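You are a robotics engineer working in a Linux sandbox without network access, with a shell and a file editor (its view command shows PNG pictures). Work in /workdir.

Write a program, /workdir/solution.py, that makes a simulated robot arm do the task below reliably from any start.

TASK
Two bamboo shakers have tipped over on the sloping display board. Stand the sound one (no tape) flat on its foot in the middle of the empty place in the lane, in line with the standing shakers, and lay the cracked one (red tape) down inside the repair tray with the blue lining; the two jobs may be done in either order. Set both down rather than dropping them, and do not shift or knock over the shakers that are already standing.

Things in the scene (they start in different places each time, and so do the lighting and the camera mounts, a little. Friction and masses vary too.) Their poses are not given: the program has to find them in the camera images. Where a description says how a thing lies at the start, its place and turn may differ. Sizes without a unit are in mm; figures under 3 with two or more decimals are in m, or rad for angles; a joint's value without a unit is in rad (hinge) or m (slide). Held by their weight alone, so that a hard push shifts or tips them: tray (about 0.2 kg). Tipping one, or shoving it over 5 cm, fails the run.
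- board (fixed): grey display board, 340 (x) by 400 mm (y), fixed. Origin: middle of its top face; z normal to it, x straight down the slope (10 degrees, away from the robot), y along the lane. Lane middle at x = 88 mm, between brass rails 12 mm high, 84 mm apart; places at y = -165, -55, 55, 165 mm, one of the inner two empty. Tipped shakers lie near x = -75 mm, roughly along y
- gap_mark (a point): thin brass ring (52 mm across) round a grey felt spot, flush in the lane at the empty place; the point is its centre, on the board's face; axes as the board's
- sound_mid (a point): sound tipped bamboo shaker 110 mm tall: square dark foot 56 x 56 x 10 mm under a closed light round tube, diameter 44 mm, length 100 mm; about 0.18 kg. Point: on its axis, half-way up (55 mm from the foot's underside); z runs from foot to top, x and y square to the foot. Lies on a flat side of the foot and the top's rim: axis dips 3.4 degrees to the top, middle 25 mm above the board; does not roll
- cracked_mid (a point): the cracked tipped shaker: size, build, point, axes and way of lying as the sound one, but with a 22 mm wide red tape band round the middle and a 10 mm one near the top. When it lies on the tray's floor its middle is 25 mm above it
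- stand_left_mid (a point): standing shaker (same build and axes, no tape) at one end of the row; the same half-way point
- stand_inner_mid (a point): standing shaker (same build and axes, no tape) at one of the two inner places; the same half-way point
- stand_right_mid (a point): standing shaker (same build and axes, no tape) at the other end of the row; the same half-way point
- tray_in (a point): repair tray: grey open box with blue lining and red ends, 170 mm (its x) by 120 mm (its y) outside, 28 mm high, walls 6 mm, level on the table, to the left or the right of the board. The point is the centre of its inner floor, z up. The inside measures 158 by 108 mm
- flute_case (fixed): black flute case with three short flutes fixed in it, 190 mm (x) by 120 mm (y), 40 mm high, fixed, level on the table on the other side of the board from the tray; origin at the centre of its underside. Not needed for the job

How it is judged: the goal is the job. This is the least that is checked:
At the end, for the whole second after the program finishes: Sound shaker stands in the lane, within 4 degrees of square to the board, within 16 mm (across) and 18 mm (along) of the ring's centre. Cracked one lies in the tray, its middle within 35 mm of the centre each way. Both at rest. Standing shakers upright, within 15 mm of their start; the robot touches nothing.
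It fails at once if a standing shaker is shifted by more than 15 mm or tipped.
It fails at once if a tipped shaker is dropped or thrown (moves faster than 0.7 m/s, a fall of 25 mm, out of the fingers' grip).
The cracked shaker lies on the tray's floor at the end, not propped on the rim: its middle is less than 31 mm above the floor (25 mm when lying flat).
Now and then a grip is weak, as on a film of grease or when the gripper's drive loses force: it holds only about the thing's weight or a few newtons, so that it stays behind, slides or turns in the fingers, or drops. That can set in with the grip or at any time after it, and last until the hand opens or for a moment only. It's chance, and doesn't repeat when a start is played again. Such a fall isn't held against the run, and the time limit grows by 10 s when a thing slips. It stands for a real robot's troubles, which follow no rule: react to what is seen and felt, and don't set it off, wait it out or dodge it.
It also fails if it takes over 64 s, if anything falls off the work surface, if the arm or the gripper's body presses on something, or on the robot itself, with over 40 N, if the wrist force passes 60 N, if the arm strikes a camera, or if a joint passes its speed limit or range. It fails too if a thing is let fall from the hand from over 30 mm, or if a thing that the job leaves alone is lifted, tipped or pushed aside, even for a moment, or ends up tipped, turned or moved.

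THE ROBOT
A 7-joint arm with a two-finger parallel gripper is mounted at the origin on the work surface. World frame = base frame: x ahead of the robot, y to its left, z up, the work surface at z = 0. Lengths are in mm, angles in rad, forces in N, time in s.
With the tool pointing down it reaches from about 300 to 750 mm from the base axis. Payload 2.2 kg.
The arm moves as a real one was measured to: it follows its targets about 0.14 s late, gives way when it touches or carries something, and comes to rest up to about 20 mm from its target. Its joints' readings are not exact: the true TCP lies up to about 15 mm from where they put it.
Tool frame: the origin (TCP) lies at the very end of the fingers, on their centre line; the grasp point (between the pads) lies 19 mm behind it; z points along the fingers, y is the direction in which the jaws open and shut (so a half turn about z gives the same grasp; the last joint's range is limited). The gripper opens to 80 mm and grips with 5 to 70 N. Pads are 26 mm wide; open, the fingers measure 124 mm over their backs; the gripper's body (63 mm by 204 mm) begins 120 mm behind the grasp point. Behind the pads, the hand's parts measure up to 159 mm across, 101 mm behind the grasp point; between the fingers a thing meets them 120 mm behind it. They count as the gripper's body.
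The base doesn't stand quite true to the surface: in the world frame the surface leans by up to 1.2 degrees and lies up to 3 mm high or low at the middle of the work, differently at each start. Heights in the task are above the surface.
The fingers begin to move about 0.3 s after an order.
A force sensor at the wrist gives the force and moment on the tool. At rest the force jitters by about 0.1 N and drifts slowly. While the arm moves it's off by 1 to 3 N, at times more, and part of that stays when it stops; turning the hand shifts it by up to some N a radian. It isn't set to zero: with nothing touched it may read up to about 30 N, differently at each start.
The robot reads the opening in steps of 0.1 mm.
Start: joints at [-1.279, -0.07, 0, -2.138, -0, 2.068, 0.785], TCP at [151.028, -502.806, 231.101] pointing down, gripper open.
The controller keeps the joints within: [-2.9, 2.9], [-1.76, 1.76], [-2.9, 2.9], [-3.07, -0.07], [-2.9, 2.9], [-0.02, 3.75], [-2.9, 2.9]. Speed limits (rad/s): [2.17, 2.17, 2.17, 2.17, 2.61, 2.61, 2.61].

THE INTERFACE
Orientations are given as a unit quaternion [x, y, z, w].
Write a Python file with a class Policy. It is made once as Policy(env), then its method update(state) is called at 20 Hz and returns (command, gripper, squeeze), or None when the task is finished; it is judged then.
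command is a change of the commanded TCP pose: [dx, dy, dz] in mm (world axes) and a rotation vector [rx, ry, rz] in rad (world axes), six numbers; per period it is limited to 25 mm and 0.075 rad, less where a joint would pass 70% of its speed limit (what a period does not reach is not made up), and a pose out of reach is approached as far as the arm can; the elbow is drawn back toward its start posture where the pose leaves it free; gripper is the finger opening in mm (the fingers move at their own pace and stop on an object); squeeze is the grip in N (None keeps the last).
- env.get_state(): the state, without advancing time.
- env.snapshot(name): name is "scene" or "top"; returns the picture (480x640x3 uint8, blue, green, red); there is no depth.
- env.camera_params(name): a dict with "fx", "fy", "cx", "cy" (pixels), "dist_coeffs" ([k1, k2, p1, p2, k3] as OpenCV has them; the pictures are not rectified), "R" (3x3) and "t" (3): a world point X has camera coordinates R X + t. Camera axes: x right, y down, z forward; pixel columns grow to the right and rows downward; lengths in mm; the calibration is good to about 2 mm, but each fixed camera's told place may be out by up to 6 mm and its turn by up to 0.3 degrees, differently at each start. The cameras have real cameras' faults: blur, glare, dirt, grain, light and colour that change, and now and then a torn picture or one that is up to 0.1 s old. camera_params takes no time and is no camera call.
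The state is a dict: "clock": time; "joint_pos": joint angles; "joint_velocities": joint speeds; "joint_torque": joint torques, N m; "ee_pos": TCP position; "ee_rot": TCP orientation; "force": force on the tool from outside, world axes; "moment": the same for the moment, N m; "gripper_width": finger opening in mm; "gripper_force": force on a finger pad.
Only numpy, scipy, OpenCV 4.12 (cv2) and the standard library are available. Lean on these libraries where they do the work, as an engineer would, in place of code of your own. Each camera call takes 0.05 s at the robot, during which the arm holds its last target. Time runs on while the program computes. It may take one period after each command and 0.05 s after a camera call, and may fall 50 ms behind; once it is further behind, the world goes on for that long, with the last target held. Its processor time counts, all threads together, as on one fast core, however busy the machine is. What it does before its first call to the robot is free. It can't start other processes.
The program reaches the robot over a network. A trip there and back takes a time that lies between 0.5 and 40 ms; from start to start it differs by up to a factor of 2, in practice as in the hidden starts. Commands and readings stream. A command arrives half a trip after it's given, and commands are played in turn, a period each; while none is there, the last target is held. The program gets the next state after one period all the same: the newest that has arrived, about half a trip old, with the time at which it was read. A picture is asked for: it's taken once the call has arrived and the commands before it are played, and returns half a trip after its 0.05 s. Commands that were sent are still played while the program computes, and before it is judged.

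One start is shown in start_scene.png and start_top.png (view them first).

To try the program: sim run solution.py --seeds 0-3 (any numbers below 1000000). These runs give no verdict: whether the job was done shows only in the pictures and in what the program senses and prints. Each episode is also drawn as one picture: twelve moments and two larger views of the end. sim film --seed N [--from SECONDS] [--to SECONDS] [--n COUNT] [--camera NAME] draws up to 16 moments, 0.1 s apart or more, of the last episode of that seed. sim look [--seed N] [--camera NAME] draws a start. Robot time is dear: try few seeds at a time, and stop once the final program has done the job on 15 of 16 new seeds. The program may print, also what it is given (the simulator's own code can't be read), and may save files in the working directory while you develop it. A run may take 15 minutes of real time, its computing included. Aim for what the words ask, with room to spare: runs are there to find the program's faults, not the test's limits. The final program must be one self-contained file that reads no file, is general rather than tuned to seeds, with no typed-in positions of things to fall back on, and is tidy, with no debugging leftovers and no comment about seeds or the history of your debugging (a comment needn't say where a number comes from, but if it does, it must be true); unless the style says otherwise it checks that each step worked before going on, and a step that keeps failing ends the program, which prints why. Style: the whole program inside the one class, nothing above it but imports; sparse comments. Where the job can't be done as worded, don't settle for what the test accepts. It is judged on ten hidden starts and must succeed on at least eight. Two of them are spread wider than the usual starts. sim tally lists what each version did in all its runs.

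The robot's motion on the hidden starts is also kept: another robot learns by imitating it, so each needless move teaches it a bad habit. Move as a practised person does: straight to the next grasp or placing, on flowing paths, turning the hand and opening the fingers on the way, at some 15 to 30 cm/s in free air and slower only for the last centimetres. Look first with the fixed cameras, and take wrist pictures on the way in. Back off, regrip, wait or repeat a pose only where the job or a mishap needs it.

View /workdir/start_scene.png

View /workdir/start_top.png

```bash
cd /workdir; ls -la; sim --help; sim run --help; sim look --help; sim film --help; nproc; python3 -c "import cv2,scipy,numpy;print(cv2.__version__,scipy.__version__,numpy.__version__)"
```

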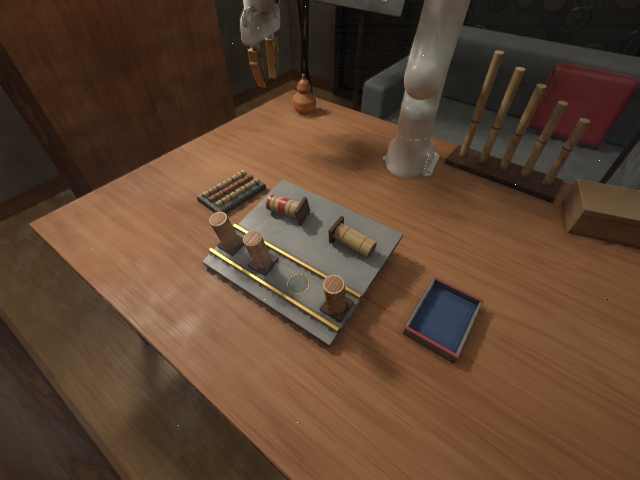

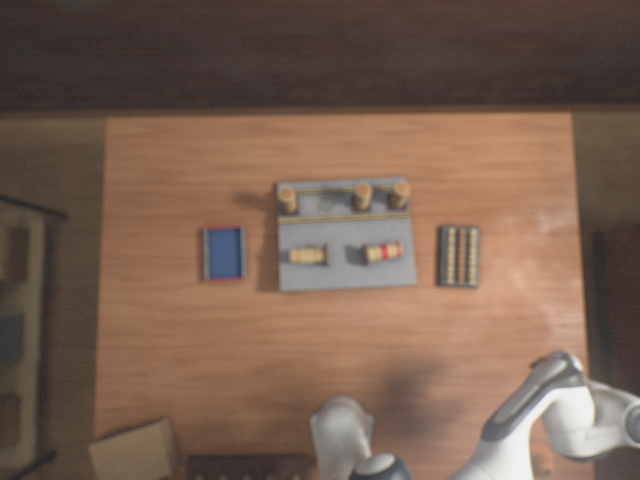

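```text
total 792
drwxr-xr-x  3 agent agent   4096 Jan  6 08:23 .
drwxr-xr-x 23 root  root    4096 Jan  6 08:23 ..
drwxr-xr-x  2 agent agent   4096 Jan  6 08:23 pics
-rw-r--r--  1 agent agent 401949 Jan  1  1970 start_scene.png
-rw-r--r--  1 agent agent 392831 Jan  1  1970 start_top.png
usage: sim [-h] {run,look,film,tally} ...

positional arguments:
  {run,look,film,tally}

options:
  -h, --help            show this help message and exit
usage: sim run [-h] [--seeds SEEDS] [--film] program

positional arguments:
  program

options:
  -h, --help     show this help message and exit
  --seeds SEEDS
  --film
usage: sim look [-h] [--seed SEED] [--camera CAMERA]

options:
  -h, --help       show this help message and exit
  --seed SEED
  --camera CAMERA
usage: sim film [-h] [--seed SEED] [--from START] [--to STOP] [--n N]
                [--camera CAMERA]

options:
  -h, --help       show this help message and exit
  --seed SEED
  --from START
  --to STOP
  --n N
  --camera CAMERA
4
4.12.0 1.16.1 2.3.5
```

```bash
cd /workdir; mkdir -p data; cat > grab.py <<'E'
import numpy as np, pickle, time, os, cv2
class Policy:
    def __init__(s, env):
        s.env=env
        d={'state':env.get_state()}
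        for c in ('scene','top'):
            d[c]=[env.snapshot(c) for i in range(3)]
            d[c+'_p']=env.camera_params(c)
        d['state2']=env.get_state()
        n=len([f for f in os.listdir('/workdir/data') if f.startswith('g')])
        pickle.dump(d,open('/workdir/data/g%03d.pkl'%n,'wb'))
        print(n,d['state'],d['state2']['clock'],d['scene_p'],d['top_p'])
    def update(s,st): return None
E
sim run grab.py --seeds 0-1; ls -la data pics; sim look --seed 2; sim tally
```

```text
seed 0: ran (1.84 s)
  peaks (forces smoothed over 0.04 s; joint_speed as a share of its limit): {'wrist_N': 0.06, 'joint_speed': 0.0}
  printed:
    0 {'clock': 0.0, 'joint_pos': array([-1.27902373e+00, -6.90201341e-02,  7.29521268e-05, -2.13800474e+00,
           -2.03082776e-07,  2.06775777e+00,  7.85044658e-01]), 'joint_velocities': array([-0.00151739, -0.00086559, -0.00102593, -0.00010979,  0.00057376,
            0.0020815 ,  0.00062136]), 'joint_torque': array([ -0.0930683 , -27.67172765,  -0.16264379,  22.80472439,
             0.55198254,   2.45160154,  -0.0672813 ]), 'ee_pos': array([ 151.01605698, -502.6790345 ,  230.51306829]), 'ee_rot': array([ 8.02395441e-01, -5.96792409e-01, -4.93773348e-04, -3.63970174e-04]), 'force': array([  9.4607839 ,  18.52836833, -31.05700726]), 'moment': array([ 0.61371507, -0.03224427,  0.16585612]), 'gripper_force': 0.0, 'gripper_width': 80.496} 0.525 {'fx': 336.7111111111111, 'fy': 336.7111111111111, 'cx': 319.5, 'cy': 239.5, 'dist_coeffs': array([ 0.003 , -0.0001,  0.    ,  0.    ,  0.    ]), 'R': array([[-0.62225515,  0.78263091,  0.01695216],
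           [ 0.58759981,  0.48127884, -0.65045918],
           [-0.51722817, -0.39479049, -0.75935202]]), 't': array([ 303.06129469, -284.9385865 , 1187.05808562])} {'fx': 463.7066666666666, 'fy': 463.8733333333333, 'cx': 321.42, 'cy': 239.59333333333333, 'dist_coeffs': array([ 8.700e-03, -5.664e-02, -3.500e-04,  8.000e-05,  3.764e-02]), 'R': array([[-0.0073319 , -0.99992539, -0.00977038],
           [-0.99127289,  0.00855382, -0.13154804],
           [ 0.1316218 ,  0.00872061, -0.99126165]]), 't': array([  28.35861694,  557.4418902 , 1363.69245121])}
seed 1: ran (1.83 s)
  peaks (forces smoothed over 0.04 s; joint_speed as a share of its limit): {'wrist_N': 0.05, 'joint_speed': 0.0}
  printed:
    1 {'clock': 0.0, 'joint_pos': array([-1.27899503e+00, -6.89865121e-02,  5.29246545e-06, -2.13802930e+00,
            7.88656244e-06,  2.06783441e+00,  7.84987956e-01]), 'joint_velocities': array([-0.0012804 , -0.00069635,  0.00185925,  0.00121279,  0.00121329,
            0.00127085,  0.00045268]), 'joint_torque': array([  0.45358781, -27.84738901,   0.415745  ,  22.76239076,
             0.56798968,   2.43884583,  -0.06902688]), 'ee_pos': array([ 151.00171839, -502.69388232,  230.49072987]), 'ee_rot': array([ 8.02399637e-01, -5.96786777e-01, -4.82839684e-04, -3.63211867e-04]), 'force': array([  2.85442434, -17.4178381 ,  -8.0018375 ]), 'moment': array([ 0.04496581, -0.02057355,  0.04500224]), 'gripper_force': 0.0, 'gripper_width': 80.496} 0.5167 {'fx': 336.7111111111111, 'fy': 336.7111111111111, 'cx': 319.5, 'cy': 239.5, 'dist_coeffs': array([ 0.003 , -0.0001,  0.    ,  0.    ,  0.    ]), 'R': array([[-0.58241849,  0.81275033,  0.01502032],
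           [ 0.59484404,  0.43871447, -0.67356528],
           [-0.55403003, -0.38336212, -0.73897511]]), 't': array([ 273.74076048, -297.51286544, 1167.96351243])} {'fx': 463.7066666666666, 'fy': 463.8733333333333, 'cx': 321.42, 'cy': 239.59333333333333, 'dist_coeffs': array([ 8.700e-03, -5.664e-02, -3.500e-04,  8.000e-05,  3.764e-02]), 'R': array([[-2.00626795e-02, -9.99794898e-01, -2.76603789e-03],
           [-9.92205862e-01,  2.02505544e-02, -1.22953011e-01],
           [ 1.22983807e-01,  2.77712142e-04, -9.92408639e-01]]), 't': array([  51.32309507,  553.35271848, 1389.04837161])}
2 run
data:
total 10816
drwxr-xr-x 2 agent agent    4096 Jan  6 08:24 .
drwxr-xr-x 4 agent agent    4096 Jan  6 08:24 ..
-rw-r--r-- 1 agent agent 5531862 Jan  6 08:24 g000.pkl
-rw-r--r-- 1 agent agent 5531862 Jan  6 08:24 g001.pkl

pics:
total 8
drwxr-xr-x 2 agent agent 4096 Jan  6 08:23 .
drwxr-xr-x 4 agent agent 4096 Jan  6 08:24 ..
picture: /workdir/pics/look_1.png
version 1, grab.py: 2 runs, on seeds 0-1; peak wrist force 0 N, highest fall 0 mm, largest shift of a thing to be left alone 0 mm
The program as it stands hasn't run.
```

View /workdir/pics/look_1.png

```bash
cd /workdir; sim run grab.py --seeds 2-13 | grep -E '^seed'; cat > mont.py <<'E'
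import pickle,cv2,numpy as np,glob
fs=sorted(glob.glob('data/g*.pkl'))
for cam,(x0,y0,w,h) in (('scene',(150,130,360,260)),('top',(160,130,360,200))):
  T=[]
  for f in fs[:12]:
    d=pickle.load(open(f,'rb'))
    T.append(cv2.resize(d[cam][0][y0:y0+h,x0:x0+w],None,fx=1.75,fy=1.75,interpolation=cv2.INTER_CUBIC))
  cv2.imwrite('m_%s.png'%cam,np.vstack([np.hstack(T[i:i+3]) for i in range(0,12,3)]))
E
python3 mont.py
```

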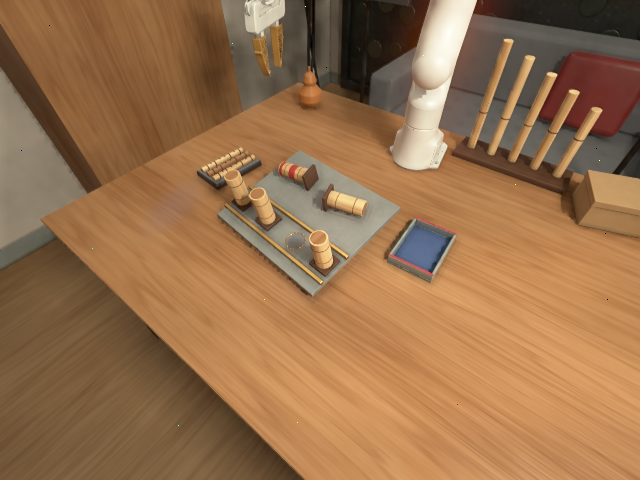

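```text
seed 2: ran (1.78 s)
seed 3: ran (1.84 s)
seed 4: ran (1.84 s)
seed 5: ran (1.78 s)
seed 6: ran (1.83 s)
seed 7: ran (1.84 s)
seed 8: ran (1.84 s)
seed 9: ran (1.84 s)
seed 10: ran (1.77 s)
seed 11: ran (1.8 s)
seed 12: ran (1.77 s)
seed 13: ran (1.83 s)
```

View /workdir/m_scene.png

View /workdir/m_top.png

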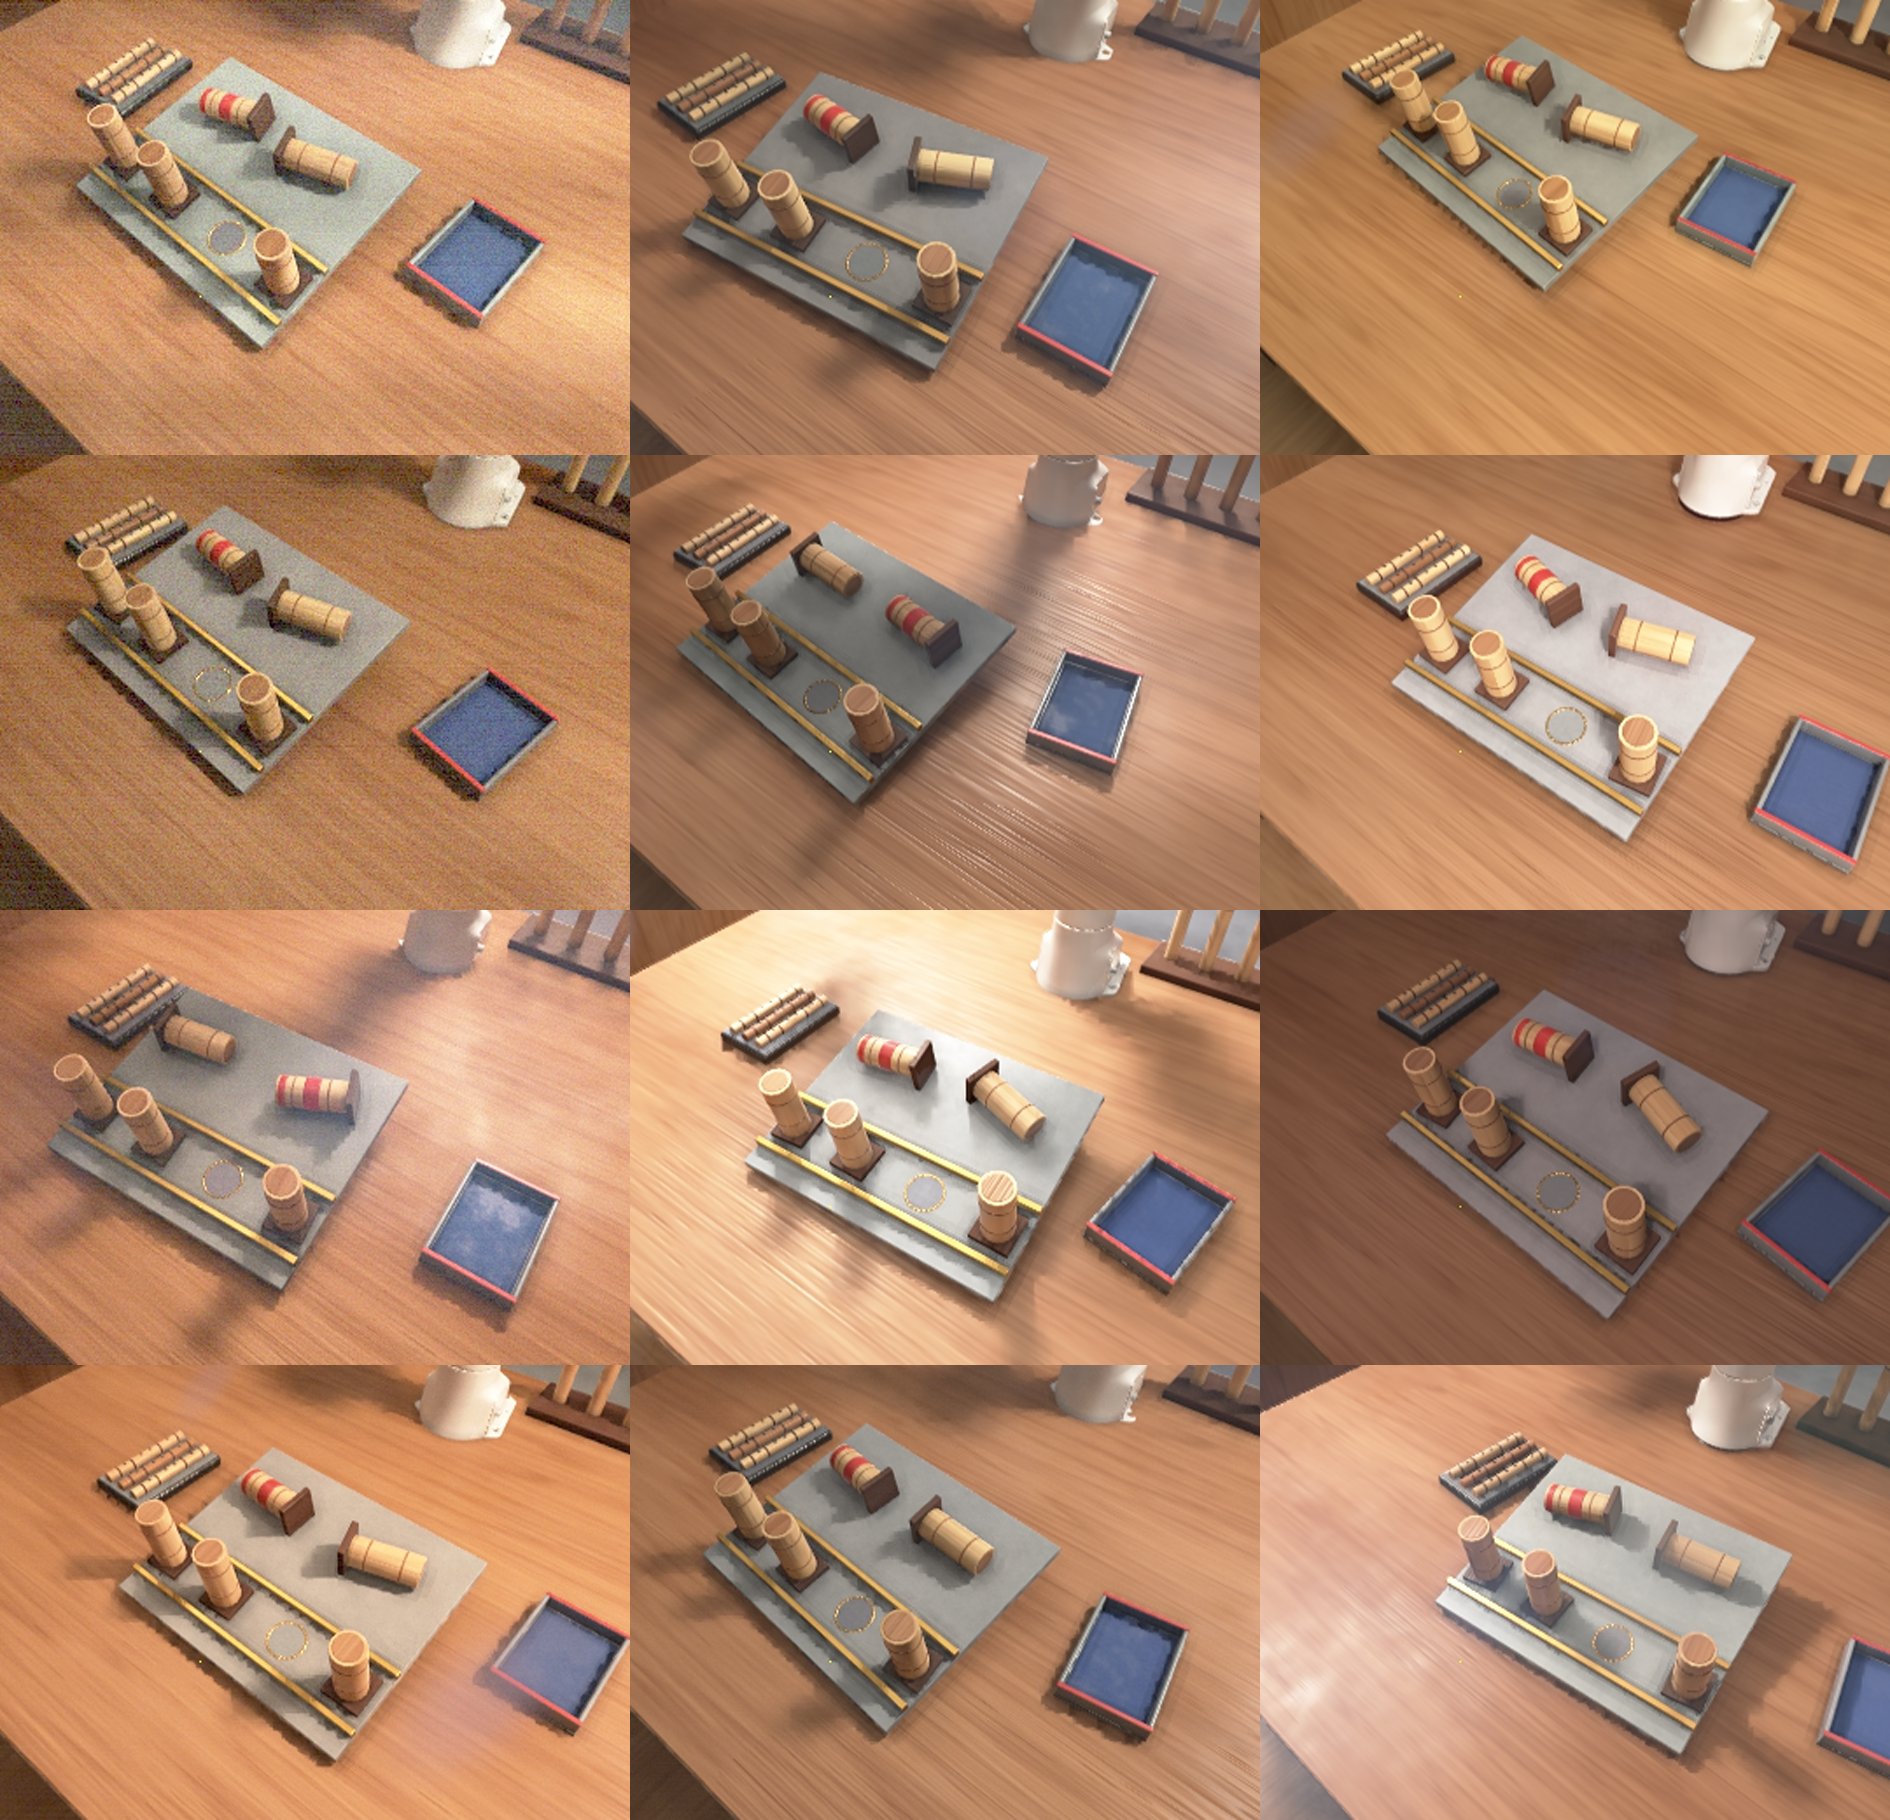

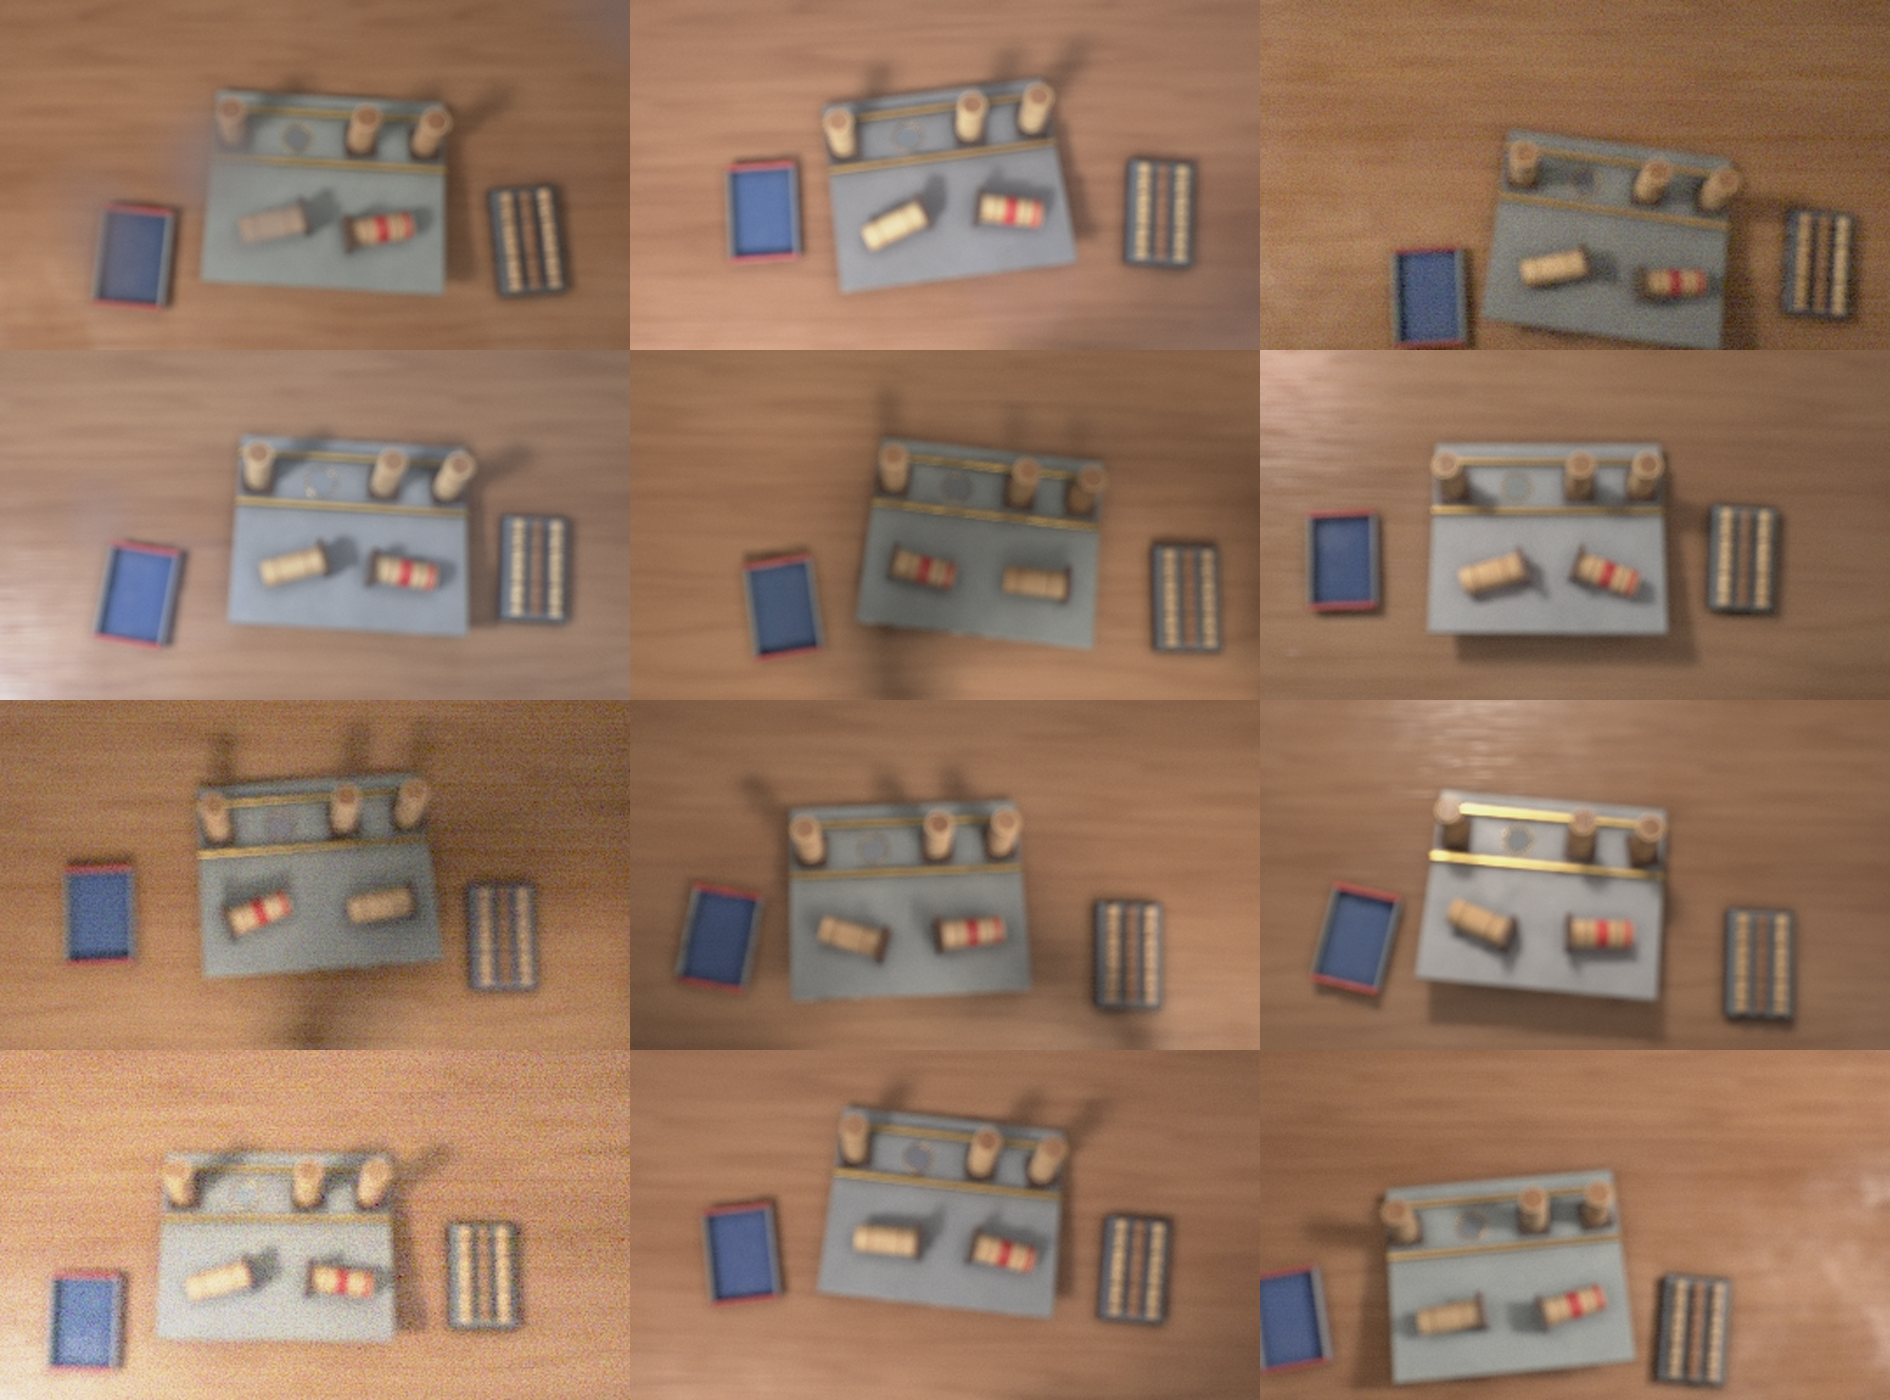

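```bash
cd /workdir; cat > z.py <<'E'
import pickle,cv2,numpy as np
d=pickle.load(open('data/g007.pkl','rb'));e=pickle.load(open('data/g005.pkl','rb'))
a=cv2.resize(e['scene'][0][160:360,210:410],None,fx=5,fy=5,interpolation=cv2.INTER_CUBIC)
b=cv2.resize(d['scene'][0][0:100,230:310],None,fx=10,fy=10,interpolation=cv2.INTER_CUBIC)
cv2.imwrite('z.png',np.hstack([a,b]))
import glob
for f in sorted(glob.glob('data/g*.pkl')):
    d=pickle.load(open(f,'rb'))
    print([np.round(-d[c+'_p']['R'].T@d[c+'_p']['t']) for c in('scene','top')],d['state2']['clock'],[round(float(np.abs(d[c][0].astype(float)-d[c][i]).mean()),1) for c in ('scene','top') for i in (1,2)])
E
python3 z.py; for s in 100 101 102 103 2000 3001 50000 50001 777777 999998 999999 31337; do sim look --seed $s --camera top; done; ls pics
```

View /workdir/z.png

```text
[array([970., 369., 711.]), array([ 373.,   12., 1425.])] 0.525 [12.3, 16.2, 1.2, 1.2]
[array([983., 356., 659.]), array([ 379.,   40., 1447.])] 0.5167 [3.3, 4.2, 1.2, 1.2]
[array([987., 373., 696.]), array([ 362.,   35., 1448.])] 0.4667 [3.4, 7.4, 6.5, 6.8]
[array([976., 352., 695.]), array([ 366.,   25., 1434.])] 0.4667 [11.2, 11.3, 1.1, 1.1]
[array([994., 395., 688.]), array([ 373.,   30., 1452.])] 0.525 [4.0, 6.6, 3.1, 4.8]
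[array([974., 363., 700.]), array([ 351.,   30., 1444.])] 0.525 [6.7, 3.8, 2.1, 2.1]
[array([981., 368., 695.]), array([ 413.,   19., 1442.])] 0.5167 [5.4, 5.5, 7.9, 8.6]
[array([1008.,  377.,  661.]), array([ 397.,   49., 1441.])] 0.525 [0.4, 1.5, 4.4, 6.7]
[array([958., 348., 676.]), array([ 339.,    6., 1427.])] 0.525 [1.5, 1.5, 1.3, 1.4]
[array([986., 388., 668.]), array([ 385.,   48., 1450.])] 0.525 [2.5, 2.5, 11.8, 11.7]
[array([982., 376., 687.]), array([ 412.,   17., 1458.])] 0.4667 [1.6, 1.5, 2.1, 2.1]
[array([967., 389., 704.]), array([ 356.,   59., 1436.])] 0.4583 [1.4, 1.7, 2.3, 2.3]
[array([959., 397., 688.]), array([ 351.,   40., 1450.])] 0.4833 [5.3, 7.9, 25.9, 24.0]
[array([1002.,  374.,  691.]), array([ 406.,   27., 1452.])] 0.5167 [4.3, 2.8, 6.0, 6.0]
picture: /workdir/pics/look_2.png
picture: /workdir/pics/look_3.png
picture: /workdir/pics/look_4.png
picture: /workdir/pics/look_5.png
picture: /workdir/pics/look_6.png
picture: /workdir/pics/look_7.png
picture: /workdir/pics/look_8.png
picture: /workdir/pics/look_9.png
picture: /workdir/pics/look_10.png
picture: /workdir/pics/look_11.png
picture: /workdir/pics/look_12.png
picture: /workdir/pics/look_13.png
look_1.png
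look_10.png
look_11.png
look_12.png
look_13.png
look_2.png
look_3.png
look_4.png
look_5.png
look_6.png
look_7.png
look_8.png
look_9.png
```

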